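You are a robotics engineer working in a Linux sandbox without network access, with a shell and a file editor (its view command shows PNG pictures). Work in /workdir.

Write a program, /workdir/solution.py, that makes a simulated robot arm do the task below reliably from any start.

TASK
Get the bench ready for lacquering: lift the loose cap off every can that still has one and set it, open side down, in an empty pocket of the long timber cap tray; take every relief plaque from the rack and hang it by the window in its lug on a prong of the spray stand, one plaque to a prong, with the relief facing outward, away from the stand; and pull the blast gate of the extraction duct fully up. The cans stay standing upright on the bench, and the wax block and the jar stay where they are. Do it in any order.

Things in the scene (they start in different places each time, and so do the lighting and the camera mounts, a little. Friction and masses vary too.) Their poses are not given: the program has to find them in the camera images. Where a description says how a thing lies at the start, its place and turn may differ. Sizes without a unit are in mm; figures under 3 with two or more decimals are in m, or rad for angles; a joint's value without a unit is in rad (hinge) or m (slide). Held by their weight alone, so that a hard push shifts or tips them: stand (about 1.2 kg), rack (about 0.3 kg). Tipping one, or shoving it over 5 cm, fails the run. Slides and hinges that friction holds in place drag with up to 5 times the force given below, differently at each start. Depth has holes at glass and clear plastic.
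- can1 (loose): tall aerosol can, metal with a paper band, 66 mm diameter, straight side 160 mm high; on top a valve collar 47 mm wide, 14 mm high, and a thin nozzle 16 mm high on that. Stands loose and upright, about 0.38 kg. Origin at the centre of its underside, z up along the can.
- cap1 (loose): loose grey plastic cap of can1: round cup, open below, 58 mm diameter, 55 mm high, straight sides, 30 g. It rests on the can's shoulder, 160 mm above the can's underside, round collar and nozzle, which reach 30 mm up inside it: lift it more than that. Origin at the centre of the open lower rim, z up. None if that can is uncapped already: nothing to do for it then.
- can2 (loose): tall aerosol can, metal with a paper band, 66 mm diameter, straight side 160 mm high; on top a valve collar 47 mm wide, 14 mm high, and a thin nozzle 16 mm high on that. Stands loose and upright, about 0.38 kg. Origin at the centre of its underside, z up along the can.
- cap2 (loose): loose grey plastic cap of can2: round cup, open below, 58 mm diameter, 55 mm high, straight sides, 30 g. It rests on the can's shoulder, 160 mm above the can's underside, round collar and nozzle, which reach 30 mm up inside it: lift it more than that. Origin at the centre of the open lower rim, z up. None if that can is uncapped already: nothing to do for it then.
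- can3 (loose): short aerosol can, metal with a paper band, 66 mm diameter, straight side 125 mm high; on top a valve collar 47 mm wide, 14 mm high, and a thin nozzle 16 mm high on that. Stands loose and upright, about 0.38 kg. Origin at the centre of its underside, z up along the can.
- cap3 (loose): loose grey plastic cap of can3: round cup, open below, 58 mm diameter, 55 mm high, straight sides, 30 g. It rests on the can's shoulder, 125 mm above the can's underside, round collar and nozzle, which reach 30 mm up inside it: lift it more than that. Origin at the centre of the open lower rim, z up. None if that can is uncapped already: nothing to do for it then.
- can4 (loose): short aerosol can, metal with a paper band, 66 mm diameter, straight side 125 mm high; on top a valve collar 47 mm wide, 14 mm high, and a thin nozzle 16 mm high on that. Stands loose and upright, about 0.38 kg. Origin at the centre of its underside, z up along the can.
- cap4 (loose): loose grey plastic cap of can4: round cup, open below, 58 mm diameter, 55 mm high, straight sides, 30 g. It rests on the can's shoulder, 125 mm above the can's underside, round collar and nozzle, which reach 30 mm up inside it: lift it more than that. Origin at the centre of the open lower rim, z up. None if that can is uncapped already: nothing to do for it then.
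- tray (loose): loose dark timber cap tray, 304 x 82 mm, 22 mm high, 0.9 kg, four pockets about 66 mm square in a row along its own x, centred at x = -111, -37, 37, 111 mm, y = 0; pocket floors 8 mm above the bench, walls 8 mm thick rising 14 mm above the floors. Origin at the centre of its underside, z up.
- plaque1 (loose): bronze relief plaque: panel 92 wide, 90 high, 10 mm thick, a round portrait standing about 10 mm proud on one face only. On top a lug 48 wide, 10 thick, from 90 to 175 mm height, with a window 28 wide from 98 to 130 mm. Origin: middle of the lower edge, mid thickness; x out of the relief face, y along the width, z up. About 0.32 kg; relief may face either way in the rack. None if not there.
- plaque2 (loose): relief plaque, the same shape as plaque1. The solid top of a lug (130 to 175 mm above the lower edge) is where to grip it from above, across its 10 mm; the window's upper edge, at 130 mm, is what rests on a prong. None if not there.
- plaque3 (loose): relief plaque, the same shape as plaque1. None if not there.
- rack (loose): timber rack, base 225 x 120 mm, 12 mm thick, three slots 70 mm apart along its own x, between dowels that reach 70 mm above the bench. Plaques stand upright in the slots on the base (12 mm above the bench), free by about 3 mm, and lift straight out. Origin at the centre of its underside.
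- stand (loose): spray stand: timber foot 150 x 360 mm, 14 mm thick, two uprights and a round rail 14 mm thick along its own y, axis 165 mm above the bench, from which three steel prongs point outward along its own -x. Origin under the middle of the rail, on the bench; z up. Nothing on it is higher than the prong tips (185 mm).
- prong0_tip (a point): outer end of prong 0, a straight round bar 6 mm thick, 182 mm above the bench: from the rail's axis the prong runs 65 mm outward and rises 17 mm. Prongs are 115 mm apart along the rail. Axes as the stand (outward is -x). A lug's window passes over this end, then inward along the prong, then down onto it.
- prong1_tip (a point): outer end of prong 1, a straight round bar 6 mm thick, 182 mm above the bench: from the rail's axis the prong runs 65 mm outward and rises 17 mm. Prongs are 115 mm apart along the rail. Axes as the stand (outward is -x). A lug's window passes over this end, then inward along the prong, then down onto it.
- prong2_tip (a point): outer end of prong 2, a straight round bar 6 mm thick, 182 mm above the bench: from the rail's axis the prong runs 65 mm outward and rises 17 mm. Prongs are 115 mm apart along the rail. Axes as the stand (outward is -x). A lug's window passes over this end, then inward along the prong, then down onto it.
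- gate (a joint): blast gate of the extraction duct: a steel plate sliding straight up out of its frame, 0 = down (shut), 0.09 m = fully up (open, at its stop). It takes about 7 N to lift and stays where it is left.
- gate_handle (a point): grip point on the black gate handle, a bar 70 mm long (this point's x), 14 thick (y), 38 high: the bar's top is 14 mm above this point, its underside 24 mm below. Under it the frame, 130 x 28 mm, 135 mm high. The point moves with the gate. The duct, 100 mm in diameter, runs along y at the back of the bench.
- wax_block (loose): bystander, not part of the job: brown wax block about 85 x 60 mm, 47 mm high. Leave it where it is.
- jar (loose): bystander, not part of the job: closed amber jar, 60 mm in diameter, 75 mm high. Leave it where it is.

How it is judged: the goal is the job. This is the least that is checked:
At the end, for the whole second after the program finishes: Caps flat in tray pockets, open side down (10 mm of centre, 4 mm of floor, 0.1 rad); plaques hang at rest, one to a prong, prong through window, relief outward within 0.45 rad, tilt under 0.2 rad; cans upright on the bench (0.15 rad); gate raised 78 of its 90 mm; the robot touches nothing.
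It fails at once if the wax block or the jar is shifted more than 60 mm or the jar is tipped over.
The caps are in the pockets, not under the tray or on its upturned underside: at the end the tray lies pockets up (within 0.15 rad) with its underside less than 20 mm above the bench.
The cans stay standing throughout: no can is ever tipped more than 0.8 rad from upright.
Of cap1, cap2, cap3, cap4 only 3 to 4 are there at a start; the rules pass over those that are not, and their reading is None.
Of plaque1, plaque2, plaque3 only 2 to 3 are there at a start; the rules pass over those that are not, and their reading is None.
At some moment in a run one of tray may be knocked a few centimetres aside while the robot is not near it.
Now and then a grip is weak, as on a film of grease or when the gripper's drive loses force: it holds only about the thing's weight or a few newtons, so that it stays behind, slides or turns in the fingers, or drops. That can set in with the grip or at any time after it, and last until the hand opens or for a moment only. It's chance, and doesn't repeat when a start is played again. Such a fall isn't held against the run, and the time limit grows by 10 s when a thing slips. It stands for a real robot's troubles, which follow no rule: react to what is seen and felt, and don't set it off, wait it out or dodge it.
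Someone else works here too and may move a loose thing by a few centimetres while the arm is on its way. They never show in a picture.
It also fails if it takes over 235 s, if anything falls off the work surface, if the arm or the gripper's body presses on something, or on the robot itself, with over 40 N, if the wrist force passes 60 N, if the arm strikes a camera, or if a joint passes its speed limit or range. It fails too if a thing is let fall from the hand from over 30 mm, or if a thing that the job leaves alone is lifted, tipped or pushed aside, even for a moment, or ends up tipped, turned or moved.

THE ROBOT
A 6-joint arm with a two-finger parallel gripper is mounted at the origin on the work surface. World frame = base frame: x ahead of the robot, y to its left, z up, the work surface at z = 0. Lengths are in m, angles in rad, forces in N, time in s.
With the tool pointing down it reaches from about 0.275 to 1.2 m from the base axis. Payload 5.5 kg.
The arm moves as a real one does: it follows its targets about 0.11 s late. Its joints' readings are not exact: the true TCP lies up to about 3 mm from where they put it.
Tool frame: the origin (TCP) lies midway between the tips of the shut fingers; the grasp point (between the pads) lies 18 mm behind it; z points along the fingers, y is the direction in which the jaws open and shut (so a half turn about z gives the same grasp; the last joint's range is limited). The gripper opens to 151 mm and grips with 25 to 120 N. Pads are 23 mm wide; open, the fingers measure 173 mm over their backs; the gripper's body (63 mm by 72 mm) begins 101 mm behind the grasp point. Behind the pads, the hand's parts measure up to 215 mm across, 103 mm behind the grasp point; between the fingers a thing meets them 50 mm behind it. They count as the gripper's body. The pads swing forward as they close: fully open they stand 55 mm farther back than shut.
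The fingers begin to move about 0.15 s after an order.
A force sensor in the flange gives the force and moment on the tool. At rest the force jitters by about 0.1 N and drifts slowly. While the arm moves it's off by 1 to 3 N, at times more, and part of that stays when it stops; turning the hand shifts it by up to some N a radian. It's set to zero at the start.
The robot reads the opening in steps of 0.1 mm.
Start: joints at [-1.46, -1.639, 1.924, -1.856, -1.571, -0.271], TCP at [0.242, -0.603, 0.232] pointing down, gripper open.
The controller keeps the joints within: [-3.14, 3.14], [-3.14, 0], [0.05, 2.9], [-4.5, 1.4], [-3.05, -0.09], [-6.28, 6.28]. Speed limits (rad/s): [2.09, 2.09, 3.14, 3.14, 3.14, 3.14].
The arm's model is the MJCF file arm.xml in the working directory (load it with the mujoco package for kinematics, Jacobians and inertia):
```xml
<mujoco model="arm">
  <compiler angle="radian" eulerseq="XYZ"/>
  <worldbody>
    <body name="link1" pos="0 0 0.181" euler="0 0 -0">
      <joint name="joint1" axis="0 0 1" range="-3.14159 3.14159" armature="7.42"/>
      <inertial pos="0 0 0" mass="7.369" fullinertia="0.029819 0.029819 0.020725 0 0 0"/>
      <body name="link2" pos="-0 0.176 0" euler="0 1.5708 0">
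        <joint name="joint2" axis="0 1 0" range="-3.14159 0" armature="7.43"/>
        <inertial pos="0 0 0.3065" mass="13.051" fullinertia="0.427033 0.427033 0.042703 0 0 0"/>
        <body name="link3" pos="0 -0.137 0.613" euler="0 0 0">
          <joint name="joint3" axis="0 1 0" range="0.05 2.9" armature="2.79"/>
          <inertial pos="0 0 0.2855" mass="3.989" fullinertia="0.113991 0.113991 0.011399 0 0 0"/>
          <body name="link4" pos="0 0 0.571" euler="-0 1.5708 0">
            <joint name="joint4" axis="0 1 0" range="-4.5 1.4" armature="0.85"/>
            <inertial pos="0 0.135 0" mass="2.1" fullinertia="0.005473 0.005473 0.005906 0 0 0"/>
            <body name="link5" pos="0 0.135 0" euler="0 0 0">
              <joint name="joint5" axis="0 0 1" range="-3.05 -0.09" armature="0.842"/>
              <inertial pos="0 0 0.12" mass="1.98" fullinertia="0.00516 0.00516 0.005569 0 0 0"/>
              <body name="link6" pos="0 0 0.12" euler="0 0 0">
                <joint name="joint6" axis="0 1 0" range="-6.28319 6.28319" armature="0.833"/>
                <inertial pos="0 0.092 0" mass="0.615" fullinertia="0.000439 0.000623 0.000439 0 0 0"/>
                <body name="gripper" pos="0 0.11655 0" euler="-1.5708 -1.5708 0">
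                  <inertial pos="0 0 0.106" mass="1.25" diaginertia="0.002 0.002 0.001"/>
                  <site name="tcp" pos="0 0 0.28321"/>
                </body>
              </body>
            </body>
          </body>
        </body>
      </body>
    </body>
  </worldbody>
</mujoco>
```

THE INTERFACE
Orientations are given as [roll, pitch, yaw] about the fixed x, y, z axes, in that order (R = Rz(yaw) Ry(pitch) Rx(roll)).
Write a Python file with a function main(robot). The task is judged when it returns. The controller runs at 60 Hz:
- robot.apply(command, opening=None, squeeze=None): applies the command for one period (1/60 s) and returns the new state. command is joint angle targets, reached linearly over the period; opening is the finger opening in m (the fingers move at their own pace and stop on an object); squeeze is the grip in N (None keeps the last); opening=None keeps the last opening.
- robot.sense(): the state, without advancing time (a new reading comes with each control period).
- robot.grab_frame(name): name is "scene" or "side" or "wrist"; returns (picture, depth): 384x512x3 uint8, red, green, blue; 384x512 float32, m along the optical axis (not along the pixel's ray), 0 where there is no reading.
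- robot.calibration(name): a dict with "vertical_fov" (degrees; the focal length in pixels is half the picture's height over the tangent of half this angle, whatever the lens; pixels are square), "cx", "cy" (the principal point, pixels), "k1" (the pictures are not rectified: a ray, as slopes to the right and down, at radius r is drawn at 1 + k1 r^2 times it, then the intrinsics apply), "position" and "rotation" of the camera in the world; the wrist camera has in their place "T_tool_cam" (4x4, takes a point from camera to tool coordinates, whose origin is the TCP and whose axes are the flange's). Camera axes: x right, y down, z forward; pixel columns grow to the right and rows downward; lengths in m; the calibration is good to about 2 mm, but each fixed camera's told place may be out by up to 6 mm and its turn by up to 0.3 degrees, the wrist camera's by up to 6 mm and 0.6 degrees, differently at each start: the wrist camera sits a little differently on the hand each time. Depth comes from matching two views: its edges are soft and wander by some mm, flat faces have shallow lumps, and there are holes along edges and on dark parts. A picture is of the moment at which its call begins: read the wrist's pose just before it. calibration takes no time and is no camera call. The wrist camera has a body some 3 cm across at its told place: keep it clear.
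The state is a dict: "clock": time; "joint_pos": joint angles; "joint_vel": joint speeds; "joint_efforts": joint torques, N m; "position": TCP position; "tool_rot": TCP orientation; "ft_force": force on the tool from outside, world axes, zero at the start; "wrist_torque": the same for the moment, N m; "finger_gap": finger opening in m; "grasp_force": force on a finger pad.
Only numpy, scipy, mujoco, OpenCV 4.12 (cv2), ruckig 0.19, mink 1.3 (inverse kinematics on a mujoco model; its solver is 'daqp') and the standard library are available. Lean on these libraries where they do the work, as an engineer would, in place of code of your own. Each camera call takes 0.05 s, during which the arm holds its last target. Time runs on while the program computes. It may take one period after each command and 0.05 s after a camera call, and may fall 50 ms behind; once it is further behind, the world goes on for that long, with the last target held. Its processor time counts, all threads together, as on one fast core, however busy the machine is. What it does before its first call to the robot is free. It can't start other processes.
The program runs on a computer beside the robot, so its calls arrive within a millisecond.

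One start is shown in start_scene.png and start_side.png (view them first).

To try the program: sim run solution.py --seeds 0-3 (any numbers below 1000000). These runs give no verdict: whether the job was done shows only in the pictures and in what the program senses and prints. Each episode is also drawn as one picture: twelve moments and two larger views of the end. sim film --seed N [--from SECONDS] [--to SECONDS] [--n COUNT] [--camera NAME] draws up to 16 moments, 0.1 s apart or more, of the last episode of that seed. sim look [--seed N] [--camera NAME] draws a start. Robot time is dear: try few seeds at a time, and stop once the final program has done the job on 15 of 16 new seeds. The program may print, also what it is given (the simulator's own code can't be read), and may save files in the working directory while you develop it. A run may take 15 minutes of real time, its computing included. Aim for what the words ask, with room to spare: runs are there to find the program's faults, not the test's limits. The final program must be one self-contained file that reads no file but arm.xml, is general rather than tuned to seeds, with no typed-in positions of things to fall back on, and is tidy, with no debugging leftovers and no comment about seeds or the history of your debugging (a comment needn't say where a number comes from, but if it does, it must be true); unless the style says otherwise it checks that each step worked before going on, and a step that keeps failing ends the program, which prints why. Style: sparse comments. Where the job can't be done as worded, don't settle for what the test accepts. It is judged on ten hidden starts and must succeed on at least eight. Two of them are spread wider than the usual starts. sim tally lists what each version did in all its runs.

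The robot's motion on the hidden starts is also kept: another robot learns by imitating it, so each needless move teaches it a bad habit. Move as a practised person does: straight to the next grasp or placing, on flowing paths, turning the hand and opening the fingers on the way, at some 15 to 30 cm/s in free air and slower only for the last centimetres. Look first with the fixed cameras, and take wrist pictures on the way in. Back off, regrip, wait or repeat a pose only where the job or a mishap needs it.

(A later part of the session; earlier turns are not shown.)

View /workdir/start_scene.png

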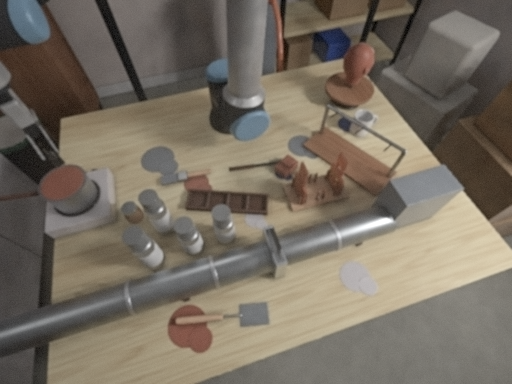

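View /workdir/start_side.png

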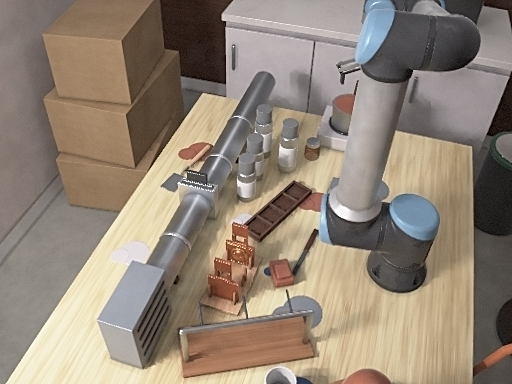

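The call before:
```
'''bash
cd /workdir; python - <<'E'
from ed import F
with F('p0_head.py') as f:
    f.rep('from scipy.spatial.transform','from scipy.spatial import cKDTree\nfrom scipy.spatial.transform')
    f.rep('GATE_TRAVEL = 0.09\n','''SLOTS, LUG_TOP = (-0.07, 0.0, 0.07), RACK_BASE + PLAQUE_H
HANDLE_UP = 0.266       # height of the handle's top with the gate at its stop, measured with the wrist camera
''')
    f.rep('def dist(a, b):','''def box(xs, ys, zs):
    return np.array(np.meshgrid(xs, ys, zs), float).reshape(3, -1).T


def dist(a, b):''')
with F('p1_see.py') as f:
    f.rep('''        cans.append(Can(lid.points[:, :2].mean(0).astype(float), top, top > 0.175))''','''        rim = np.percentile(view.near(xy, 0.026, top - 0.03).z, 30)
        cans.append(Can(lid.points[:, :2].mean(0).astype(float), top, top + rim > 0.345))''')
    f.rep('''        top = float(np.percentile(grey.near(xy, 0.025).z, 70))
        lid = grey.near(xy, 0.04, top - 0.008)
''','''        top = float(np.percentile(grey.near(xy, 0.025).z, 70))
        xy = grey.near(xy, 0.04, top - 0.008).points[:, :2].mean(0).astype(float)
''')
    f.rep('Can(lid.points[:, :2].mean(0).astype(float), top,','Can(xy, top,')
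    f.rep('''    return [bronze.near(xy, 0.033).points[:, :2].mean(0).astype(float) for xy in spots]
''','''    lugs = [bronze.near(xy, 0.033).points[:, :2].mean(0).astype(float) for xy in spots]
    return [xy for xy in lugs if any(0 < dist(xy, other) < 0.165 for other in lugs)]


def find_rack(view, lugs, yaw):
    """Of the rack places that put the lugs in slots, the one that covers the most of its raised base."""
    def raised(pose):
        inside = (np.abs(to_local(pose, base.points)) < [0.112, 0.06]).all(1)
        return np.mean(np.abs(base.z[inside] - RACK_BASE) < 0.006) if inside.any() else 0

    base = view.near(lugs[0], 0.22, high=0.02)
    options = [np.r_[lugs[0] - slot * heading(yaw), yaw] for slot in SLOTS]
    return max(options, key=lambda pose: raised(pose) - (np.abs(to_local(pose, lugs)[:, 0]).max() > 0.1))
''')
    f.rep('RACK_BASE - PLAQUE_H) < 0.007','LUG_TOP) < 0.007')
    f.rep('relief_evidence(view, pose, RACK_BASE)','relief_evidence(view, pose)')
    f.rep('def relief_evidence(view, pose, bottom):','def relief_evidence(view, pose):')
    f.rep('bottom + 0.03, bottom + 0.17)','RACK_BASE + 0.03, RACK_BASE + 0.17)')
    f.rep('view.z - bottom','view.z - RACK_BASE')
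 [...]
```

        self.left = np.array([1 - profile.at_time(t)[0][0] / length for t in self.times])

    def ahead(self, later=0.0):
        """What is still to go, so much later."""
        return np.multiply.outer(np.interp(self.clock + later, self.times, self.left), self.step)


class Arm:
    """Moves the tool along overlapping legs."""

    def __init__(self, robot):
        self.robot, self.data = robot, mujoco.MjData(MODEL)
        self.state = robot.sense()
        self.q = np.array(self.state["joint_pos"])
        self.pose = np.r_[self.state["position"], self.state["tool_rot"][2], 0, 0]
        self.goal = self.pose.copy()
        self.legs, self.forces = [], [np.zeros(3)]
        self.opening, self.squeeze, self.held_gap = self.state["finger_gap"], 30, None

    def solve(self, pose, q):
        data, want, jac = self.data, tool_frame(pose), np.zeros((6, 6))
        for _ in range(20):
            data.qpos[:] = q
            mujoco.mj_kinematics(MODEL, data)
            mujoco.mj_comPos(MODEL, data)
            turn = Rotation.from_matrix(want @ data.site_xmat[0].reshape(3, 3).T).as_rotvec()
            error = np.r_[pose[:3] - data.site_xpos[0], turn]
            if np.abs(error).max() < 1e-5:
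                break
            mujoco.mj_jacSite(MODEL, data, jac[:3], jac[3:], 0)
            q = q + np.linalg.solve(jac.T @ jac + 1e-6 * np.eye(6), jac.T @ error)
        return q

    def can_reach(self, pose, heights):
        """Whether the joints have room at a tilted pose and the wrist clears the base and the obstacles."""
        q = self.q
        for between in np.linspace(self.pose, pose, 6)[1:]:
            q = self.solve(between, q)
        wrist = self.data.xpos[4:7]
        return (np.all(q > [-3, -2.9, 0.3, -4.3, -2.6, -6]) and np.all(q < [3, -0.2, 2.6, 1.2, -0.55, 6])
                and dist(wrist, (0, 0)).min() > 0.28
                and all(heights.highest(joint, 0.09) < joint[2] - 0.08 for joint in wrist))

    def tick(self):
        for leg in self.legs:
            leg.clock += DT
        self.legs = [leg for leg in self.legs if leg.clock < leg.duration]
        self.pose = self.goal - sum(leg.ahead() for leg in self.legs)
        self.q = self.solve(self.pose, self.q)
        self.state = self.robot.apply(self.q, self.opening, self.squeeze)
        self.forces = self.forces[-11:] + [np.array(self.state["ft_force"])]
        if self.held_gap is not None and self.state["finger_gap"] < self.held_gap - 0.005:
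            self.held_gap = None
            raise Slipped

    def weak(self):
        return self.held_gap is not None and self.state["grasp_force"] < 0.6 * self.squeeze

    def force(self, samples):
        return np.mean(self.forces[-samples:], axis=0)

    def add(self, leg):
        self.legs.append(leg)
        self.goal = self.goal + leg.step

    def push(self, target, speed=FAST, accel=0.8):
        """Start a leg to the target, on top of those still running."""
        self.add(Leg(target - self.goal, speed, accel))

    def run(self, blend=0.0, guard=None):
        """Follow the legs until blend metres are left. False if the guard stopped the arm."""
        while self.legs and leg_length(self.goal - self.pose) > blend:
            self.tick()
            if guard and guard():
                self.legs, self.goal = [], self.pose.copy()
                self.push(np.r_[self.state["position"], self.pose[3:]], 0.3, 8.0)
                return False
        return True

    def move(self, target, speed=FAST, blend=0.0, guard=None):
        self.push(target, speed)
        return self.run(blend, guard)

    def brake(self):
        velocity = sum((leg.ahead() - leg.ahead(DT) for leg in self.legs), np.zeros(6)) / DT
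        self.legs, self.goal = [], self.pose.copy()
        for share in np.linspace(1, 0, 9)[1:]:
            self.goal = self.goal + share * velocity * DT
            self.tick()

    def wait(self, seconds, guard=None):
        for _ in range(round(seconds / DT)):
            self.tick()
            if guard and guard():
                return False
        return True

    def contact(self, vertical, sideways=np.inf):
        """A guard that fires when the force has changed by more than these amounts."""
        base = self.force(10)

        def guard():
            change = self.force(2) - base
            return change[2] > vertical or np.hypot(*change[:2]) > sideways or change[2] < -2 * vertical
        return guard

    def grip(self, width, squeeze):
        """Close on a thing of this width; True if it is there."""
        self.opening, self.squeeze, gaps = 0.0, squeeze, []
        while len(gaps) < 90 and (len(gaps) < 16 or gaps[-5] - gaps[-1] > 0.0003):
            self.tick()
            gaps.append(self.state["finger_gap"])
        DBG('grip', gaps[-1], self.state['grasp_force'])
        if abs(gaps[-1] - width + 0.001) > 0.005:
            self.release(width + 0.022)
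            return False
        self.held_gap = gaps[-1]
        return True

    def release(self, gap):
        self.held_gap, self.opening = None, gap
        self.wait(1.0, lambda: self.state["finger_gap"] > gap - 0.003)

    def nearest_yaw(self, yaw, period=2 * np.pi):
        """The equivalent yaw that takes the least turning within the last joint's range."""
        options = wrap(yaw, period) + period * np.arange(-2, 3)
        options = options[np.abs(options) < 4.9]
        return options[np.abs(options - self.goal[3]).argmin()]

    def pose_for(self, hold, turn, place):
        """The hand pose that puts the held thing at this turn and place."""
        tool = turn @ hold.turn.T
        roll, pitch, yaw = Rotation.from_matrix(tool).as_euler("xyz")
        return np.r_[place - tool @ hold.place, self.nearest_yaw(yaw), pitch, wrap(roll - np.pi)]


class Heights:
    """Heights of the obstacles on the bench."""

    def __init__(self, tops):
        self.grown = [tops] + [cv2.dilate(tops, Grid.disc(cells * Grid.CELL)) for cells in (1, 2, 3)]

    def highest(self, xy, radius):
        return self.grown[3][Grid.index(xy + box(*[np.linspace(-radius, radius, 7)] * 2, [0]))].max()

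    def clearance(self, poses, points):
        """Sideways room round the tool's points at each pose, up to 12 mm; negative if there is none."""
        world = placed(poses, points)
        cells = Grid.index(world)
        return (np.sum([(tops[cells] < world[..., 2] - 0.002).all(1) for tops in self.grown], axis=0) - 1) * Grid.CELL

    def route(self, start, end, points):
        """The lowest heights for the two ends of a straight crossing that clears everything."""
        share = np.linspace(0, 1, int(leg_length(end - start) / 0.014) + 2)
        world = placed(start + share[:, None] * (end - start), points)
        short = (self.grown[3][Grid.index(world)] + 0.025 - world[..., 2]).max(1)
        first = max(short[0], 0) + np.arange(0, 0.3, 0.005)
        last = np.maximum(((short[1:] - first[:, None] * (1 - share[1:])) / share[1:]).max(1), 0)
        first, last = start[2] + first, end[2] + last
        length = first + last + np.hypot(dist(start, end), last - first)
        best = (length + 3 * np.maximum(first, last)).argmin()
        return first[best], last[best]

    def plan(self, start, end, points, rise):
        """Legs up, across and down, overlapped as far as the obstacles allow."""
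        first, last = raised(start, rise), end.copy()
        first[2], last[2] = self.route(first, last, points)
        up, across, down = legs = Leg(first - start), Leg(last - first), Leg(end - last)

        def clear():
            times = np.arange(0, max(leg.duration - leg.clock for leg in legs), 0.05)
            poses = end - sum(leg.ahead(times) for leg in legs)
            aside = [dist(poses, pose) + 0.05 * np.abs(poses[:, 3:] - pose[3:]).sum(1) for pose in (start, end)]
            poses = poses[np.minimum(*aside) > 0.002]
            if len(poses) == 0:
                return True
            world = placed(poses, points)
            return (poses[0, 2] > start[2] + rise - 0.015
                    and (self.grown[2][Grid.index(world)] + 0.018 < world[..., 2]).all())

        down.clock = -up.duration - across.duration
        for leg, before in ((across, up), (down, across)):
            for overlap in (0.5, 0.42, 0.34, 0.26, 0.18):
                leg.clock = before.clock - before.duration + min(overlap, 0.6 * before.duration)
                if clear():
                    break
        return legs


def check_hold(view, hold):
    """Correct the hold for any sliding and turning in the fingers."""
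    tcp, tool = view.hand
    view = view.near(tcp, 0.2, tcp[2] - (0.03 if hold.regular else 0.2))
    seen = view.part(~view.steep).in_tool()
    if not hold.regular:
        swings = rot(box([0], np.arange(-3, 4) * 0.35, [0]))
        pivot = np.array([0, 0, -0.015])
        starts = [(tool @ s @ hold.turn, tcp + tool @ (pivot + s @ (hold.place - pivot))) for s in swings]
        reach = np.linalg.norm(hold.points() - pivot, axis=1).max() + 0.01
        points = seen[(np.linalg.norm(seen - pivot, axis=1) < reach) & (np.abs(seen[:, 1]) < 0.05)] @ tool.T + tcp
        points = points[points[:, 2] > tcp[2] - 0.11]
        if len(points) > 150:
            score, turn, place = hold.solid.fit(view, points, starts)
            DBG('!! refit', score, Rotation.from_matrix(tool.T @ turn @ hold.turn.T).as_rotvec(), (place - tcp) @ tool - hold.place)
            if score > 0.4:
                hold.turn, hold.place = tool.T @ turn, (place - tcp) @ tool
        return
    half_length = CAP_R if hold.solid is CAP else 0.024
    axes = np.c_[np.cross([0, -1, 0], hold.turn[:, 2]), [0, -1, 0], hold.turn[:, 2]]
    x, y, z = ((seen - hold.place) @ axes).T
    middle = (np.abs(y) < 0.003) & (np.abs(x) < half_length + 0.015) & (np.abs(z) < 0.03)
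    core = middle & (np.abs(x + 0.003) < 0.014)
    if core.sum() < 30:
        DBG('!! hold unseen')
        return
    slope, drop = np.polyfit(x[core], z[core], 1)
    face = middle & (np.abs(z - slope * x - drop) < 0.003)
    if face.sum() < 30:
        DBG('!! hold unseen')
        return
    slope, drop = np.polyfit(x[face], z[face], 1)
    centre = np.percentile(x[face], 99) - (half_length - 0.0015) / np.hypot(1, slope)
    DBG('hold' if max(abs(drop), abs(centre)) < .004 and abs(slope) < .04 else '!! hold', slope, drop, centre)
    hold.place = hold.place + axes @ [centre, 0, drop + slope * centre]
    if abs(slope) > 0.04:
        hold.turn = rot([0, np.arctan(slope), 0]) @ hold.turn


E
cat > p3_job.py <<'E'
# ---------------------------------------------------------------- the job

CAP_OPEN, CAP_FREE, CAP_DEPTH, CAP_SQUEEZE = 0.080, 0.068, 0.036, 30
LUG_OPEN, LUG_DEPTH, LUG_SQUEEZE = 0.036, 0.032, 45
HANG_OUT = 0.020        # from the rail's axis to the middle of a plaque as it is let go
TRIES = 5


def crowding(room):
    return 40 * (0.012 - room) + 10 * (room < 0)


class Bench:
    """What is known of the things on the bench."""

    def __init__(self, scene, side):
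        scene, side = in_reach(scene), in_reach(side)
        self.duct_x = find_duct(scene)
        thin = slender(scene)
        self.handle, self.handle_top = find_handle(thin, self.duct_x)
        front, flank = self.in_front(scene), self.in_front(side)
        self.cans = find_cans(front)
        lugs = find_lugs(self.in_front(thin))
        if len(self.cans) < 4 or len(lugs) < 2:
            raise Failure(f"the cameras show only {len(self.cans)} cans and {len(lugs)} plaques")
        self.stand = find_stand(front + flank)
        self.tray = find_tray([front, flank], self.stand)
        row = max((a - b for a in lugs for b in lugs), key=np.linalg.norm)
        self.rack = find_rack(self.off_foot(front), lugs, np.arctan2(row[1], row[0]))
        self.plaques = [Plaque(np.r_[xy, self.rack[2]]) for xy in lugs]
        self.filled, self.hung = set(), set()

        solid = scene.part(~scene.steep & (scene.z > 0.03) & (dist(scene.points, (0, 0)) > 0.3))
        self.clutter = cv2.medianBlur(cv2.dilate(Grid.tops(solid.points), Grid.disc(0.004)), 3)
        for can in self.cans:
            Grid.draw(self.clutter, can.xy, can.xy, 0.052, 0)
        Grid.draw(self.clutter, *to_world(self.rack, [[-0.07, 0], [0.07, 0]]), 0.06, 0)
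        Grid.draw(self.clutter, *to_world(self.stand, [[-0.03, -0.14], [-0.03, 0.14]]), 0.06, 0)
        DBG('survey', self.cans, self.stand, self.tray, self.rack, self.plaques, self.handle, self.handle_top)

    def in_front(self, view):
        return view.part((view.points[:, 0] > 0.12) & (view.points[:, 0] < self.duct_x - 0.06))

    def off_foot(self, view):
        return view.part((np.abs(to_local(self.stand, view.points) + [0.03, 0]) > [0.082, 0.187]).any(1))

    def pocket(self, k):
        return to_world(self.tray, [POCKETS[k], 0])

    def obstacles(self, without=None):
        def line(frame, a, b, radius, top):
            lines.append((*to_world(frame, [a, b]), radius, top))

        lines = [((self.duct_x, -0.9), (self.duct_x, 0.9), 0.05, 0.125)]
        line(self.handle, (-0.055, 0), (0.055, 0), 0.014, 0.135)
        line(self.handle, (-0.03, 0), (0.03, 0), 0.008, self.handle_top)
        line(self.stand, (0, -0.17), (0, 0.17), 0.008, RAIL_Z + 0.008)
        for y in (-0.028, 0, 0.028):
            line(self.tray, (-0.14, y), (0.14, y), 0.013, TRAY_H)
        for k in self.filled:
            line(self.tray, (POCKETS[k], 0), (POCKETS[k], 0), CAP_R, POCKET_FLOOR + CAP_H)
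        for k, y in enumerate(PRONGS):
            line(self.stand, (0, y), (0.003 - PRONG_LEN, y), 0.003, 0.185)
            if k in self.hung:
                line(self.stand, (-0.022, y - 0.035), (-0.022, y + 0.035), 0.014, 0.135)
                line(self.stand, (-0.016, y - 0.02), (-0.016, y + 0.02), 0.009, 0.222)
        for x, y, _ in box(np.add.outer(SLOTS, [-0.012, 0.012]), [-0.038, 0.038], [0]):
            line(self.rack, (x, y), (x, y), 0.005, 0.07)
        for plaque in self.plaques:
            line(plaque.pose, (0, -0.036), (0, 0.036), 0.012, RACK_BASE + 0.09)
            if plaque is not without:
                line(plaque.pose, (0, -0.02), (0, 0.02), 0.006, LUG_TOP)
        for can in self.cans:
            lines.append((can.xy, can.xy, CAN_R, can.top - (CAP_H if can.capped else 0.014)))
            if can is not without:
                lines.append((can.xy, can.xy, *((CAP_R, can.top) if can.capped else (0.024, can.top + 0.016))))
        tops = np.zeros(Grid.SHAPE, np.float32)
        for entry in sorted(lines, key=lambda entry: entry[3]):
            Grid.draw(tops, *entry)
        return Heights(np.maximum(tops, self.clutter))

    def strays(self, view, solid):
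        """Points of the solid's colour that no known thing accounts for."""
        view = view.part(~view.steep & (view.z > (0.028 if solid is CAP else 0.006)) & (view.z < 0.26))
        view = view.part(view.saturation() < 0.25 if solid is CAP else view.redness() > 0.17)
        known = self.obstacles().grown[2][Grid.index(view.points)]
        on_foot = (np.abs(to_local(self.stand, view.points) + [0.03, 0]) < [0.085, 0.19]).all(1)
        on_rack = (np.abs(to_local(self.rack, view.points)) < [0.122, 0.068]).all(1)
        known = np.maximum(known, 0.014 * (on_foot | on_rack))
        return in_reach(view.part(view.z > known + 0.005))

    def update_can(self, view, can):
        seen = measure_can(view, can)
        DBG('can', can, seen)
        if seen is None or any(dist(seen.xy, other.xy) < 0.05 for other in self.cans if other is not can):
            return False
        can.xy, can.top, can.capped = seen.xy, seen.top, seen.capped
        return True

    def refind_cans(self, scene):
        for seen in find_cans(self.in_front(in_reach(scene))):
            can = min(self.cans, key=lambda can: dist(can.xy, seen.xy))
            if dist(can.xy, seen.xy) < 0.1:
                can.xy, can.top = seen.xy, seen.top

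    def update_tray(self, view):
        seen = measure_tray(view, self.tray)
        self.tray = self.tray if seen is None else seen
        return seen is not None

    def update_stand(self, view):
        seen = measure_stand(view, self.stand)
        self.stand = self.stand if seen is None else seen
        return seen is not None

    def update_plaques(self, view):
        """Take over the plaques this view shows, and return those."""
        seen = measure_plaques(view, self.rack)
        DBG('plaques', seen)
        if not seen:
            return seen
        for new in seen:
            for old in self.plaques:
                if dist(old.pose, new.pose) < 0.015:
                    new.relief += old.relief * np.sign(np.cos(old.pose[2] - new.pose[2]))
        hidden = sorted(self.plaques, key=lambda old: -min(dist(old.pose, new.pose) for new in seen))
        self.plaques = seen + hidden[:max(len(hidden) - len(seen), 0)]
        turn = np.mean([wrap(plaque.pose[2] - self.rack[2], np.pi) for plaque in seen])
        shift = to_local(self.rack, [plaque.pose[:2] for plaque in seen])
        shift[:, 0] = wrap(shift[:, 0], SLOTS[2])
        self.rack = np.r_[to_world(self.rack, shift.mean(0)), self.rack[2] + turn]
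        return seen

    def next_plaque(self):
        return max(self.plaques, key=lambda plaque: to_local(self.stand, plaque.pose)[0])


class Job:
    def __init__(self, robot):
        self.arm = Arm(robot)
        self.wrist, self.scene, self.side = (Camera(robot, name) for name in ("wrist", "scene", "side"))
        for attempt in range(TRIES):
            try:
                self.bench = Bench(self.scene.look(), self.side.look())
                self.wrist.calibrate_on_hand()
                return
            except Failure:
                if attempt == TRIES - 1:
                    raise

    def look(self):
        view = self.wrist.look()
        self.arm.tick()
        return view

    def travel(self, target, gap=None, hold=None, rise=0.0, blend=0.008, heights=None):
        """Rise straight by so much, cross over the obstacles and come down to the target."""
        arm, start = self.arm, self.arm.goal.copy()
        points = np.r_[hand_points(hold.gap), hold.points()] if hold else hand_points(gap)
        for attempt in range(TRIES):
            up, across, down = (heights or self.bench.obstacles()).plan(start, target, points, rise)
            DBG('travel', start, target, up.step[2], down.step[2], across.clock, down.clock)
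            arm.add(up)
            if arm.wait(-across.clock, arm.weak if hold and rise else None):
                break
            self.regrip(start, hold.gap)
        else:
            raise Failure("the grip keeps giving way")
        down.clock, across.clock = down.clock - across.clock, 0.0
        if not hold:
            arm.opening = gap
        arm.add(across)
        arm.add(down)
        arm.run(blend)

    def regrip(self, pose, width):
        """The grip gave way before the thing was clear of its place: let it back down and take it again."""
        arm = self.arm
        DBG('!! regrip')
        arm.held_gap = None
        arm.brake()
        if arm.goal[2] > pose[2] + 0.015:
            arm.opening = max(arm.state["finger_gap"] - 0.005, 0) if arm.state["grasp_force"] > 0 else width + 0.02
            arm.move(raised(pose, 0.012), 0.04, 0, arm.contact(5))
        arm.release(width + 0.02)
        if not (arm.move(pose, 0.04, 0, arm.contact(5)) and arm.grip(width, arm.squeeze)):
            raise Slipped

    # ------------------------------------------------------------ caps

    def over_pocket(self, hold, k, yaw, height):
        return self.arm.pose_for(hold, rot([0, 0, yaw]), np.r_[self.bench.pocket(k), POCKET_FLOOR + CAP_H + height])

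    def pocket_options(self, heights, hold, xy):
        """Rows of cost, pocket and cap yaw, for a cap that comes from xy."""
        bench, options = self.bench, []
        yaws = bench.tray[2] + np.arange(24) * np.pi / 12
        for k in set(range(len(POCKETS))) - bench.filled:
            pose = self.over_pocket(hold, k, 0, 0)
            poses = np.tile(pose, (len(yaws), 1))
            poses[:, :2] = [to_world(np.r_[bench.pocket(k), yaw], pose[:2] - bench.pocket(k)) for yaw in yaws]
            poses[:, 3] += yaws
            tray_in_view = -np.cos(poses[:, 3] - bench.tray[2]) * POCKETS[k]
            cost = crowding(heights.clearance(poses, hand_points(CAP_FREE))) - 0.3 * tray_in_view
            options.append(np.c_[cost + 0.6 * dist(xy, bench.pocket(k)), np.full(len(yaws), k), yaws, poses[:, 3]])
        return np.vstack(options)

    def choose_pocket(self, heights, hold):
        arm = self.arm
        options = self.pocket_options(heights, hold, arm.goal)
        options[:, 0] += 0.1 * np.abs([arm.nearest_yaw(yaw) - arm.goal[3] for yaw in options[:, 3]])
        for cost, k, yaw, _ in options[options[:, 0].argsort()]:
            if cost < 5 and (hold.regular or arm.can_reach(self.over_pocket(hold, int(k), yaw, 0), heights)):
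                DBG('pocket', k, yaw, cost)
                return int(k), yaw
        return None, None

    def take_cap(self, can):
        """The hold on the can's cap; None if there is none or the grasp missed."""
        arm, bench = self.arm, self.bench
        hold = Hold(CAP, DOWN, np.array([0, 0, -CAP_DEPTH]), 2 * CAP_R)
        for _ in range(TRIES):
            heights, aim = bench.obstacles(without=can), can.xy
            yaws = arm.goal[3] + np.arange(-8, 9) * np.pi / 16
            yaws = yaws[np.abs(yaws) < 4.9]
            room = heights.clearance([upright(aim, can.top - CAP_DEPTH, yaw) for yaw in yaws], hand_points(CAP_OPEN))
            onward = self.pocket_options(heights, hold, aim)
            onward = (onward[:, 0] + 0.1 * np.abs(wrap(onward[:, 3] - yaws[:, None]))).min(1)
            yaw = yaws[(crowding(room) + 0.06 * np.abs(yaws - arm.goal[3]) + onward).argmin()]
            self.travel(upright(aim, can.top + 0.04, yaw), CAP_OPEN)
            view = self.look()
            if not bench.update_can(view, can):
                bench.refind_cans(self.scene.look())
            elif not can.capped:
                return None
            elif dist(aim, can.xy) < 0.018:
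                break
        else:
            raise Failure("cannot get a clear view of a can")
        arm.push(upright(can.xy, arm.goal[2], yaw))
        if not (arm.move(upright(can.xy, can.top - CAP_DEPTH, yaw), 0.13, 0.001, arm.contact(6))
                and arm.grip(hold.gap, CAP_SQUEEZE)):
            return None
        for other in bench.cans:
            if other is not can and dist(other.xy, can.xy) < 0.2:
                bench.update_can(view, other)
        bench.update_tray(view)
        can.top, can.capped = can.top - CAP_H + 0.014, False
        return hold

    def set_cap(self, hold):
        """True if the cap ends up seated in a pocket."""
        arm, bench, rise = self.arm, self.bench, 0.056
        for attempt in range(TRIES):
            heights = bench.obstacles()
            k, yaw = self.choose_pocket(heights, hold)
            if k is None:
                raise Failure("no free pocket has room for the hand")
            aim = bench.pocket(k)
            self.travel(self.over_pocket(hold, k, yaw, 0.085), None, hold, rise, 0.012, heights)
            rise = 0.0
            view = self.look()
            check_hold(view, hold)
            arm.tick()
            if not bench.update_tray(view):
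                DBG('!! tray unseen')
                bench.tray = find_tray([bench.in_front(in_reach(c.look())) for c in (self.scene, self.side)], bench.stand)
                bench.tray[2] += np.pi * (dist(aim, bench.pocket(k)) > dist(aim, bench.pocket(3 - k)))
                continue
            final = self.over_pocket(hold, k, yaw, 0.0025)
            room = bench.obstacles().clearance(final, hand_points(CAP_FREE))[0]
            if dist(aim, bench.pocket(k)) > 0.012 and room < 0.008 and attempt < TRIES - 1:
                continue
            arm.move(raised(final, 0.085), blend=0.008)
            arm.move(raised(final, 0.022), 0.15, 0.008)
            if arm.move(final, 0.04, 0, arm.contact(4)) or arm.state["position"][2] < final[2] + 0.006:
                break
            DBG('!! blocked', arm.state['position'])
            rise = 0.03
        else:
            raise Failure("cannot get a cap into a pocket")
        arm.wait(0.05)
        arm.release(CAP_FREE)
        if not cap_seated(self.look(), bench.pocket(k)):
            return False
        bench.filled.add(k)
        return True

    def recover_cap(self, can):
        """Find a cap that got away. The hold on it, or None if it sits on its can or in a pocket."""
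        bench = self.bench
        for _ in range(TRIES):
            view, turn, place = self.find_fallen(CAP)
            level = turn[2, 2] > 0.99
            if level and dist(place, can.xy) < 0.012 and abs(place[2] - can.top + 0.014 - CAP_H) < 0.006:
                can.top, can.capped = place[2], True
                return None
            for k in set(range(len(POCKETS))) - bench.filled:
                if level and dist(place, bench.pocket(k)) < 0.009 and cap_seated(view, bench.pocket(k)):
                    bench.filled.add(k)
                    return None
            hold = self.pick_fallen(view, turn, place, CAP, cap_grasps(turn))
            if hold is None:
                continue
            if turn[2, 2] > -0.35 and self.choose_pocket(bench.obstacles(), hold)[0] is not None:
                return hold
            self.turn_over(hold, turn, place)
        raise Failure("cannot pick up a fallen cap")

    def turn_over(self, hold, turn, place):
        """Set the cap down where it lay, upright or a quarter turn nearer to that."""
        arm, start = self.arm, self.arm.goal.copy()
        middle = np.array([0, 0, -CAP_H / 2])
        turned = righted(turn, tool_frame(start)[:, 1])
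        end = arm.pose_for(hold, turned, place + (turn - turned) @ middle)
        DBG('!! turn over', start, end)
        arm.move(raised(start, 0.05), blend=0.02)
        arm.move(raised(end, 0.05), blend=0.02)
        arm.move(raised(end, 0.022), 0.1)
        arm.move(raised(end, 0.002), 0.025, 0, arm.contact(3))
        arm.release(CAP_OPEN)

    def do_caps(self):
        mishaps = 0
        while capped := [can for can in self.bench.cans if can.capped]:
            can, loose = max(capped, key=lambda can: dist(can.xy, self.bench.rack)), False
            while can.capped or loose:
                try:
                    hold = self.recover_cap(can) if loose else self.take_cap(can)
                    loose = hold is not None and not self.set_cap(hold)
                except Slipped:
                    DBG('!! slipped', self.arm.state['position'])
                    self.arm.brake()
                    loose = True
                if (mishaps := mishaps + (can.capped or loose)) > 2 * TRIES:
                    raise Failure("the caps keep getting away")

    # ------------------------------------------------------------ plaques

    def take_plaque(self):
        """The hold on the plaque nearest to the stand; None if the grasp missed."""
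        arm, bench = self.arm, self.bench
        for attempt in range(TRIES):
            plaque = bench.next_plaque()
            yaw = arm.nearest_yaw(plaque.pose[2] + np.pi / 2, np.pi)
            across = heading(yaw - np.pi / 2)
            if attempt == 0:
                side = np.sign((arm.goal[:2] - plaque.pose[:2]) @ across) or 1
            aside = 0.0 if abs(plaque.relief) > 0.7 else 0.06 * side * (-1) ** attempt - self.wrist.place[1]
            spot = plaque.pose[:2] + aside * across - 0.02 * heading(yaw)
            self.travel(upright(spot, LUG_TOP + 0.055 + 0.015 * attempt, yaw), LUG_OPEN, blend=0.006)
            view = self.look()
            seen = bench.update_plaques(view)
            plaque = bench.next_plaque()
            if plaque in seen and abs(plaque.relief) > 0.4:
                break
            DBG('!! look again')
        else:
            raise Failure("cannot make out a plaque in the rack")
        yaw = arm.nearest_yaw(plaque.pose[2] + np.pi / 2, np.pi)
        arm.move(upright(plaque.pose, LUG_TOP + 0.025, yaw), blend=0.015)
        if not (arm.move(upright(plaque.pose, LUG_TOP - LUG_DEPTH, yaw), 0.12, 0.001, arm.contact(6))
                and arm.grip(0.010, LUG_SQUEEZE)):
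            return None
        bench.plaques.remove(plaque)
        facing = np.sign(plaque.relief * np.sin(plaque.pose[2] - yaw)) * np.pi / 2
        return Hold(PLAQUE, DOWN @ rot([0, 0, facing]), np.array([0, 0, -LUG_DEPTH]), 0.010)

    def at_prong(self, hold, k, out, above):
        """Hand pose with the plaque so far out from the rail and its window's top so far above prong k."""
        stand = self.bench.stand
        z = RAIL_Z + PRONG_RISE * min((out + 0.005) / PRONG_LEN, 1) + 0.003 + above + PLAQUE_H - WINDOW_TOP
        return self.arm.pose_for(hold, rot([0, 0, stand[2] + np.pi]), np.r_[to_world(stand, [-out, PRONGS[k]]), z])

    def choose_prong(self, heights, hold):
        """The free prong to use, and how far from the rail to come down before it."""
        def cost(option):
            k, out = option
            poses = [self.at_prong(hold, k, out, 0.022), self.at_prong(hold, k, 0.08, 0.012)]
            room = heights.clearance(poses, hold.solid.outline @ hold.turn.T + hold.place)
            tilted = not hold.regular and not all(
                self.arm.can_reach(pose, heights) and heights.clearance(pose, hand_points(hold.gap))[0] >= 0
                for pose in poses)
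            return crowding(room[0]) + 10 * tilted + dist(poses[0], self.arm.goal) - 2 * out

        free = set(range(len(PRONGS))) - self.bench.hung
        best = min(((k, out) for k in free for out in (0.11, 0.097, 0.085)), key=cost)
        DBG('prong', best, cost(best))
        if cost(best) > 5:
            raise Failure("no free prong has room for the plaque")
        return best

    def hang_plaque(self, hold):
        """True if the plaque ends up on a prong."""
        arm, bench, rise = self.arm, self.bench, 0.085
        for attempt in range(TRIES):
            heights = bench.obstacles()
            k, out = self.choose_prong(heights, hold)
            self.travel(self.at_prong(hold, k, out, 0.025 + 0.015 * attempt), None, hold, rise, 0.008, heights)
            rise = 0.0
            view = self.look()
            check_hold(view, hold)
            arm.tick()
            if not bench.update_stand(view):
                DBG('!! stand unseen')
                continue
            arm.move(self.at_prong(hold, k, 0.08, 0.012), 0.12, 0.012 if hold.regular else 0)
            if arm.move(self.at_prong(hold, k, HANG_OUT + 0.004, 0.011), 0.08, 0.005, arm.contact(5, 4)):
                break
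            DBG('!! blocked', arm.state['position'])
            arm.move(self.at_prong(hold, k, 0.085, 0.012), 0.1)
        else:
            raise Failure("cannot thread a plaque onto a prong")
        touch = arm.contact(3)
        if arm.move(self.at_prong(hold, k, HANG_OUT, 0.005), 0.04, 0.002, touch):
            arm.move(self.at_prong(hold, k, HANG_OUT, -0.008), 0.014, 0, touch)
        DBG('landed', arm.state['position'] - self.at_prong(hold, k, HANG_OUT, 0)[:3])
        arm.release(hold.gap + 0.026)
        lug = self.look().near(to_world(bench.stand, [-HANG_OUT, PRONGS[k]]), 0.025, 0.2, 0.235)
        DBG('lug', len(lug))
        if len(lug) < 100:
            return False
        bench.hung.add(k)
        return True

    def recover_plaque(self):
        """Find a plaque that got away. The hold on it, or None if it stands in the rack or hangs on a prong."""
        bench = self.bench
        for _ in range(TRIES):
            view, turn, place = self.find_fallen(PLAQUE)
            out, along = to_local(bench.stand, place)
            if turn[2, 2] > 0.97 and abs(place[2] - LUG_TOP) < 0.006:
                bench.plaques.append(Plaque(np.r_[place[:2], np.arctan2(turn[1, 0], turn[0, 0])]))
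                return None
            if turn[2, 2] > 0.97 and place[2] > 0.205 and -PRONG_LEN < out < 0 and abs(along) < 0.135:
                bench.hung.add(int(np.abs(along - np.array(PRONGS)).argmin()))
                return None
            if hold := self.pick_fallen(view, turn, place, PLAQUE, plaque_grasps()):
                return hold
        raise Failure("cannot pick up a fallen plaque")

    def do_plaques(self):
        mishaps, loose = 0, False
        while self.bench.plaques or loose:
            hung = len(self.bench.hung)
            try:
                hold = self.recover_plaque() if loose else self.take_plaque()
                loose = hold is not None and not self.hang_plaque(hold)
            except Slipped:
                DBG('!! slipped', self.arm.state['position'])
                self.arm.brake()
                loose = True
            if (mishaps := mishaps + (len(self.bench.hung) == hung)) > 2 * TRIES:
                raise Failure("the plaques keep getting away")

    # ------------------------------------------------------------ fallen things

    def find_fallen(self, solid):
        """Look the thing up from above; the view and the thing's turn and place."""
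        arm, bench = self.arm, self.bench
        spot, yaw = arm.goal[:2], arm.goal[3]
        arm.release(CAP_OPEN if solid is CAP else 0.066)
        for attempt in range(2 * TRIES):
            eye = spot - 0.055 * heading(yaw)
            eye *= max(1, 0.32 / dist(eye, (0, 0)))
            self.travel(upright(eye, 0.29, yaw), arm.opening, rise=max(0.25 - arm.goal[2], 0), blend=0)
            view = self.look()
            bench.update_tray(view) if solid is CAP else bench.update_stand(view)
            points = biggest_patch(bench.strays(view, solid), 300)
            if len(points) and dist(points.mean(0), spot) < 0.045:
                score, turn, place = solid.fit(view, points)
                DBG('!! found', score, turn[:, 2], turn[:, 0], place)
                if score > 0.55:
                    return view, turn, place
                yaw = arm.nearest_yaw(yaw + np.pi / 2, np.pi)
            elif not len(points):
                points = biggest_patch(bench.in_front(bench.strays(self.scene.look() + self.side.look(), solid)), 40)
                if not len(points) or dist(points.mean(0), spot) < 0.045:
                    yaw = arm.nearest_yaw(yaw + np.pi / 2 + attempt, 2 * np.pi)
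            if len(points):
                spot = points.mean(0)[:2].astype(float)
            DBG('!! spot', spot, len(points))
        raise Failure("cannot find the thing that was dropped")

    def pick_fallen(self, view, turn, place, solid, grasps):
        """Take the thing by the roomiest grasp; None if that missed."""
        arm, bench = self.arm, self.bench
        around = view.near(place, 0.35, 0.004, 0.26)
        around = around.part(~around.steep)
        others = solid.tree.query((around.points - place) @ turn, distance_upper_bound=0.006)[0] > 1
        known = bench.obstacles().grown[0]
        heights = Heights(np.maximum(known, cv2.medianBlur(Grid.tops(around.points[others]), 3)))
        options = []
        for hold, penalty in grasps:
            pose = arm.pose_for(hold, turn, place)
            lean = np.arccos(-tool_frame(pose)[2, 2])
            if lean < 1.05:
                path = [pose - np.r_[back * tool_frame(pose)[:, 2], 0, 0, 0] for back in (0, 0.015, 0.03, 0.05)]
                room = min(heights.clearance(path, hand_points(gap)).min() for gap in (hold.gap, hold.gap + 0.016))
                options.append((crowding(room) + penalty + 0.2 * lean + 0.03 * abs(pose[3] - arm.goal[3]), hold, pose))
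        options.sort(key=lambda option: option[0])
        cost, hold, pose = next((option for option in options if option[0] < 5 and arm.can_reach(option[2], heights)),
                                (None, None, None))
        DBG('!! grasp', cost, pose, hold and hold.gap, len(options), sum(o[0] < 5 for o in options))
        if hold is None:
            raise Failure("a fallen thing lies where the hand cannot get at it")
        axis = np.r_[tool_frame(pose)[:, 2], 0, 0, 0]
        body = Heights(np.maximum(known, Grid.tops(around.points)))
        self.travel(pose - 0.05 * axis, hold.gap + 0.016, blend=0, heights=body)
        view = self.look()
        close = view.part(~view.steep & (view.z > 0.004)).points
        close = close[solid.tree.query((close - place) @ turn, distance_upper_bound=0.006)[0] < 1]
        if len(close) > 300:
            score, *again = solid.fit(view, close, [(turn, place)])
            moved = again[1] + again[0] @ solid.middle - place - turn @ solid.middle
            DBG('!! again', score, moved)
            pose[:2] += moved[:2] * (score > 0.5)
        touch = arm.contact(4, 5)
        if not (arm.move(pose - 0.012 * axis, 0.04, 0.001, touch) and arm.move(pose, 0.008, 0, touch)):
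            DBG('!! touched', arm.state['position'] - pose[:3])
            arm.move(raised(arm.goal, 0.0035), 0.03)
            if leg_length(arm.goal - pose) > 0.01:
                arm.move(arm.goal - 0.03 * axis, 0.1)
                return None
            hold.place = hold.place + (pose[:3] - arm.goal[:3]) @ tool_frame(pose)
        squeeze = CAP_SQUEEZE if solid is CAP else 100 if hold.gap > 0.02 else 60
        return hold if arm.grip(hold.gap, squeeze) else None

    # ------------------------------------------------------------ gate

    def pull_gate(self):
        """Pull to the stop, giving way sideways."""
        arm, base = self.arm, self.arm.force(6)
        if not arm.grip(0.014, 70):
            return

        def strained(limit):
            pull = arm.force(3) - base
            arm.goal[:2] += np.clip(pull[:2], -15, 15) * 0.0004 * DT
            return -pull[2] > limit or np.linalg.norm(pull) > 46

        rise = max(HANDLE_UP - self.bench.handle_top - 0.004, 0)
        if arm.move(raised(arm.goal, rise), 0.09, 0.001, lambda: strained(44)):
            drag = max(base[2] - arm.force(10)[2], 7) if rise > 0.01 else 37
            r = arm.move(raised(arm.goal, 0.012), 0.008, 0, lambda: strained(drag + 5))
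            DBG('gate', r, drag, arm.state['position'])

    def do_gate(self):
        arm, bench = self.arm, self.bench
        self.travel(upright(bench.handle, bench.handle_top + 0.05, arm.nearest_yaw(bench.handle[2], np.pi)), 0.04)
        for _ in range(TRIES + 1):
            bench.handle, bench.handle_top = measure_handle(self.look(), bench.handle)
            DBG('handle', bench.handle, bench.handle_top)
            if bench.handle_top > HANDLE_UP - 0.004:
                arm.move(upright(arm.goal, max(arm.goal[2], bench.handle_top + 0.03), arm.goal[3]))
                return
            yaw = arm.nearest_yaw(bench.handle[2], np.pi)
            arm.push(upright(bench.handle, arm.goal[2], yaw))
            try:
                if arm.move(upright(bench.handle, bench.handle_top - 0.03, yaw), 0.13, 0.001, arm.contact(6)):
                    self.pull_gate()
            except Slipped:
                DBG('!! slipped', self.arm.state['position'])
                arm.brake()
            arm.release(0.04)
        raise Failure("cannot pull the gate up")


def biggest_patch(view, least):
    """The points of the largest connected patch in plan view, if it has at least so many."""
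    cells = Grid.index(view.points)
    mask = np.zeros(Grid.SHAPE, np.uint8)
    mask[cells] = 1
    labels = cv2.connectedComponents(cv2.dilate(mask, Grid.disc(0.008)))[1][cells]
    counts = np.bincount(labels, minlength=1)
    return view.points[(labels == counts.argmax()) & (counts.max() >= least)]


def righted(turn, jaws):
    """The turn after righting a cap about the jaws' axis, by at most a good quarter turn."""
    up = turn[:, 2]
    angle = np.arctan2(np.cross(up, [0, 0, 1]) @ jaws, up[2])
    if up[2] <= -0.35:
        angle -= np.sign(angle) * np.pi / 2
    return Rotation.from_rotvec(angle * jaws).as_matrix() @ turn


def grasp(solid, jaws, approach, point, gap):
    """The hold with the pads' middle at a point of the solid, all given in its frame."""
    turn = np.array([np.cross(jaws, approach), jaws, approach])
    return Hold(solid, turn, [0, 0, -0.018 - pad_setback(gap)] - turn @ point, gap, False)


def cap_grasps(turn):
    """Holds and their penalties; a lying cap is taken at a slant so that it can be set down upright."""
    tilt, lean = np.arccos(np.clip(turn[2, 2], -1, 1)), np.arctan2(turn[2, 1], turn[2, 0])
    steep = abs(np.sin(tilt)) > 0.4
    for around in lean + (np.arange(2) * np.pi if steep else np.arange(24) * np.pi / 12):
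        side = np.r_[heading(around), 0]
        for slant in ([0] if tilt < 0.4 else np.arange(-2.6, 2.7, 0.13)):
            approach = -np.cos(slant) * np.array([0, 0, 1]) - np.sin(slant) * side
            after = abs(slant) if turn[2, 2] > -0.35 else abs(abs(slant) - np.pi / 2)
            if after < 1.0:
                point = np.array([0, 0, -0.014 if abs(slant) < 1.2 else -CAP_H / 2])
                hold = grasp(CAP, np.cross([0, 0, 1], side), approach, point, 2 * CAP_R)
                hold.regular = slant == 0
                yield hold, 0.3 * after ** 2


def plaque_grasps():
    """Holds on the lug, across its thickness or across its width, and their penalties."""
    for slant in np.arange(-0.9, 0.91, 0.15):
        for sign in (1, -1):
            for back in np.arange(0, 0.0165, 0.0015):
                for jaws, side, gap in (([1, 0, 0], [0, 1, 0], 0.010), ([0, 1, 0], [1, 0, 0], 0.048)):
                    approach = np.sin(slant) * np.array(side) - [0, 0, np.cos(slant)]
                    point = [0, 0, -0.016] - back * approach
                    yield grasp(PLAQUE, sign * np.array(jaws), approach, point, gap), 0.2 * slant ** 2 + 40 * back


def main(robot):
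    try:
        job = Job(robot)
        job.do_caps()
        job.do_plaques()
        job.do_gate()
        print(f"Done: {len(job.bench.filled)} caps in the tray, {len(job.bench.hung)} plaques hung, gate up.")
    except Failure as failure:
        print("Stopped:", failure)
E
(cat p0_head.py p1_see.py p2_arm.py p3_job.py; echo "def DBG(*a): pass") > see.py
cat > t2.py <<'E'
from fake import *
from see import *
import time
np.set_printoptions(precision=3,suppress=True,linewidth=200)
ims=[]
for i in range(16):
    r=Fake(load(i));sc=Camera(r,'scene');sd=Camera(r,'side')
    for k in range(3):
        t=time.process_time();v=sc.look();b=Bench(v,sd.look());r.k+=0
        print(i,[(round(c.top,3),int(c.capped)) for c in sorted(b.cans,key=lambda c:c.xy[1])],len(b.plaques),b.rack,b.tray,b.stand,b.handle[1].round(3),round(time.process_time()-t,2)) if k==0 or np.abs(np.r_[b.rack[:2],b.tray[:2],b.stand[:2],len(b.plaques)]-o).max()>.012 else 0
        o=np.r_[b.rack[:2],b.tray[:2],b.stand[:2],len(b.plaques)]
    ims.append(zc(b.obstacles().grown[0][40:250,40:410][::-1,::-1]))
cv2.imwrite('pics/a.png',cv2.resize(np.vstack([np.hstack(ims[k*4:k*4+4]) for k in range(4)]),None,fx=1.35,fy=1.35))
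E
OMP_NUM_THREADS=1 python t2.py
```

View /workdir/pics/a.png

```text
0 [(0.179, 1), (0.14, 0), (0.216, 1), (0.216, 1)] 3 [0.521 0.176 1.632] [ 0.411 -0.274  2.042] [0.418 0.39  1.959] 0.049 0.69
1 [(0.18, 1), (0.174, 0), (0.216, 1), (0.181, 1)] 2 [0.556 0.074 1.459] [ 0.442 -0.186  1.495] [0.426 0.304 1.968] -0.028 0.5
2 [(0.213, 1), (0.18, 1), (0.215, 1), (0.179, 1)] 2 [0.544 0.063 1.46 ] [ 0.437 -0.153  1.659] [0.433 0.308 2.156] -0.03 0.43
3 [(0.214, 1), (0.14, 0), (0.18, 1), (0.217, 1)] 2 [ 0.557  0.062 -1.494] [ 0.406 -0.264  2.035] [0.441 0.302 1.998] 0.005 0.42
4 [(0.179, 1), (0.17, 0), (0.178, 1), (0.214, 1)] 3 [0.555 0.087 1.487] [ 0.444 -0.145  1.581] [0.446 0.317 1.982] 0.026 0.42
5 [(0.214, 1), (0.178, 1), (0.179, 1), (0.214, 1)] 2 [0.453 0.215 1.523] [ 0.36  -0.231  1.28 ] [0.338 0.437 2.212] 0.04 0.42
6 [(0.172, 0), (0.215, 1), (0.179, 1), (0.178, 1)] 3 [0.567 0.077 1.542] [ 0.434 -0.134  1.605] [0.454 0.312 2.077] -0.028 0.44
7 [(0.18, 1), (0.216, 1), (0.217, 1), (0.18, 1)] 2 [0.545 0.094 1.678] [ 0.435 -0.165  1.582] [0.454 0.341 2.025] 0.007 0.43
8 [(0.18, 1), (0.213, 1), (0.215, 1), (0.179, 1)] 2 [0.57  0.058 1.553] [ 0.345 -0.244  1.482] [0.441 0.332 2.179] 0.001 0.44
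9 [(0.179, 1), (0.173, 0), (0.215, 1), (0.181, 1)] 2 [ 0.55   0.092 -1.486] [ 0.37  -0.199  1.174] [0.441 0.339 2.064] -0.007 0.42
10 [(0.18, 1), (0.215, 1), (0.18, 1), (0.215, 1)] 3 [0.558 0.097 1.484] [ 0.44  -0.159  1.541] [0.467 0.315 1.975] -0.008 0.43
11 [(0.178, 1), (0.213, 1), (0.179, 1), (0.213, 1)] 3 [0.548 0.106 1.468] [ 0.445 -0.159  1.64 ] [0.436 0.332 1.951] 0.016 0.42
12 [(0.215, 1), (0.179, 1), (0.216, 1), (0.18, 1)] 2 [0.547 0.102 1.518] [ 0.431 -0.128  1.556] [0.44  0.387 1.984] 0.041 0.44
13 [(0.213, 1), (0.18, 1), (0.179, 1), (0.215, 1)] 3 [0.53  0.103 1.456] [ 0.417 -0.158  1.54 ] [0.45  0.336 2.01 ] 0.057 0.43
14 [(0.213, 1), (0.179, 1), (0.18, 1), (0.214, 1)] 3 [0.548 0.06  1.692] [ 0.437 -0.16   1.489] [0.452 0.309 1.979] -0.026 0.49
15 [(0.173, 0), (0.179, 1), (0.215, 1), (0.18, 1)] 2 [0.489 0.135 1.468] [ 0.393 -0.183  2.266] [0.391 0.421 1.965] 0.054 0.42
```

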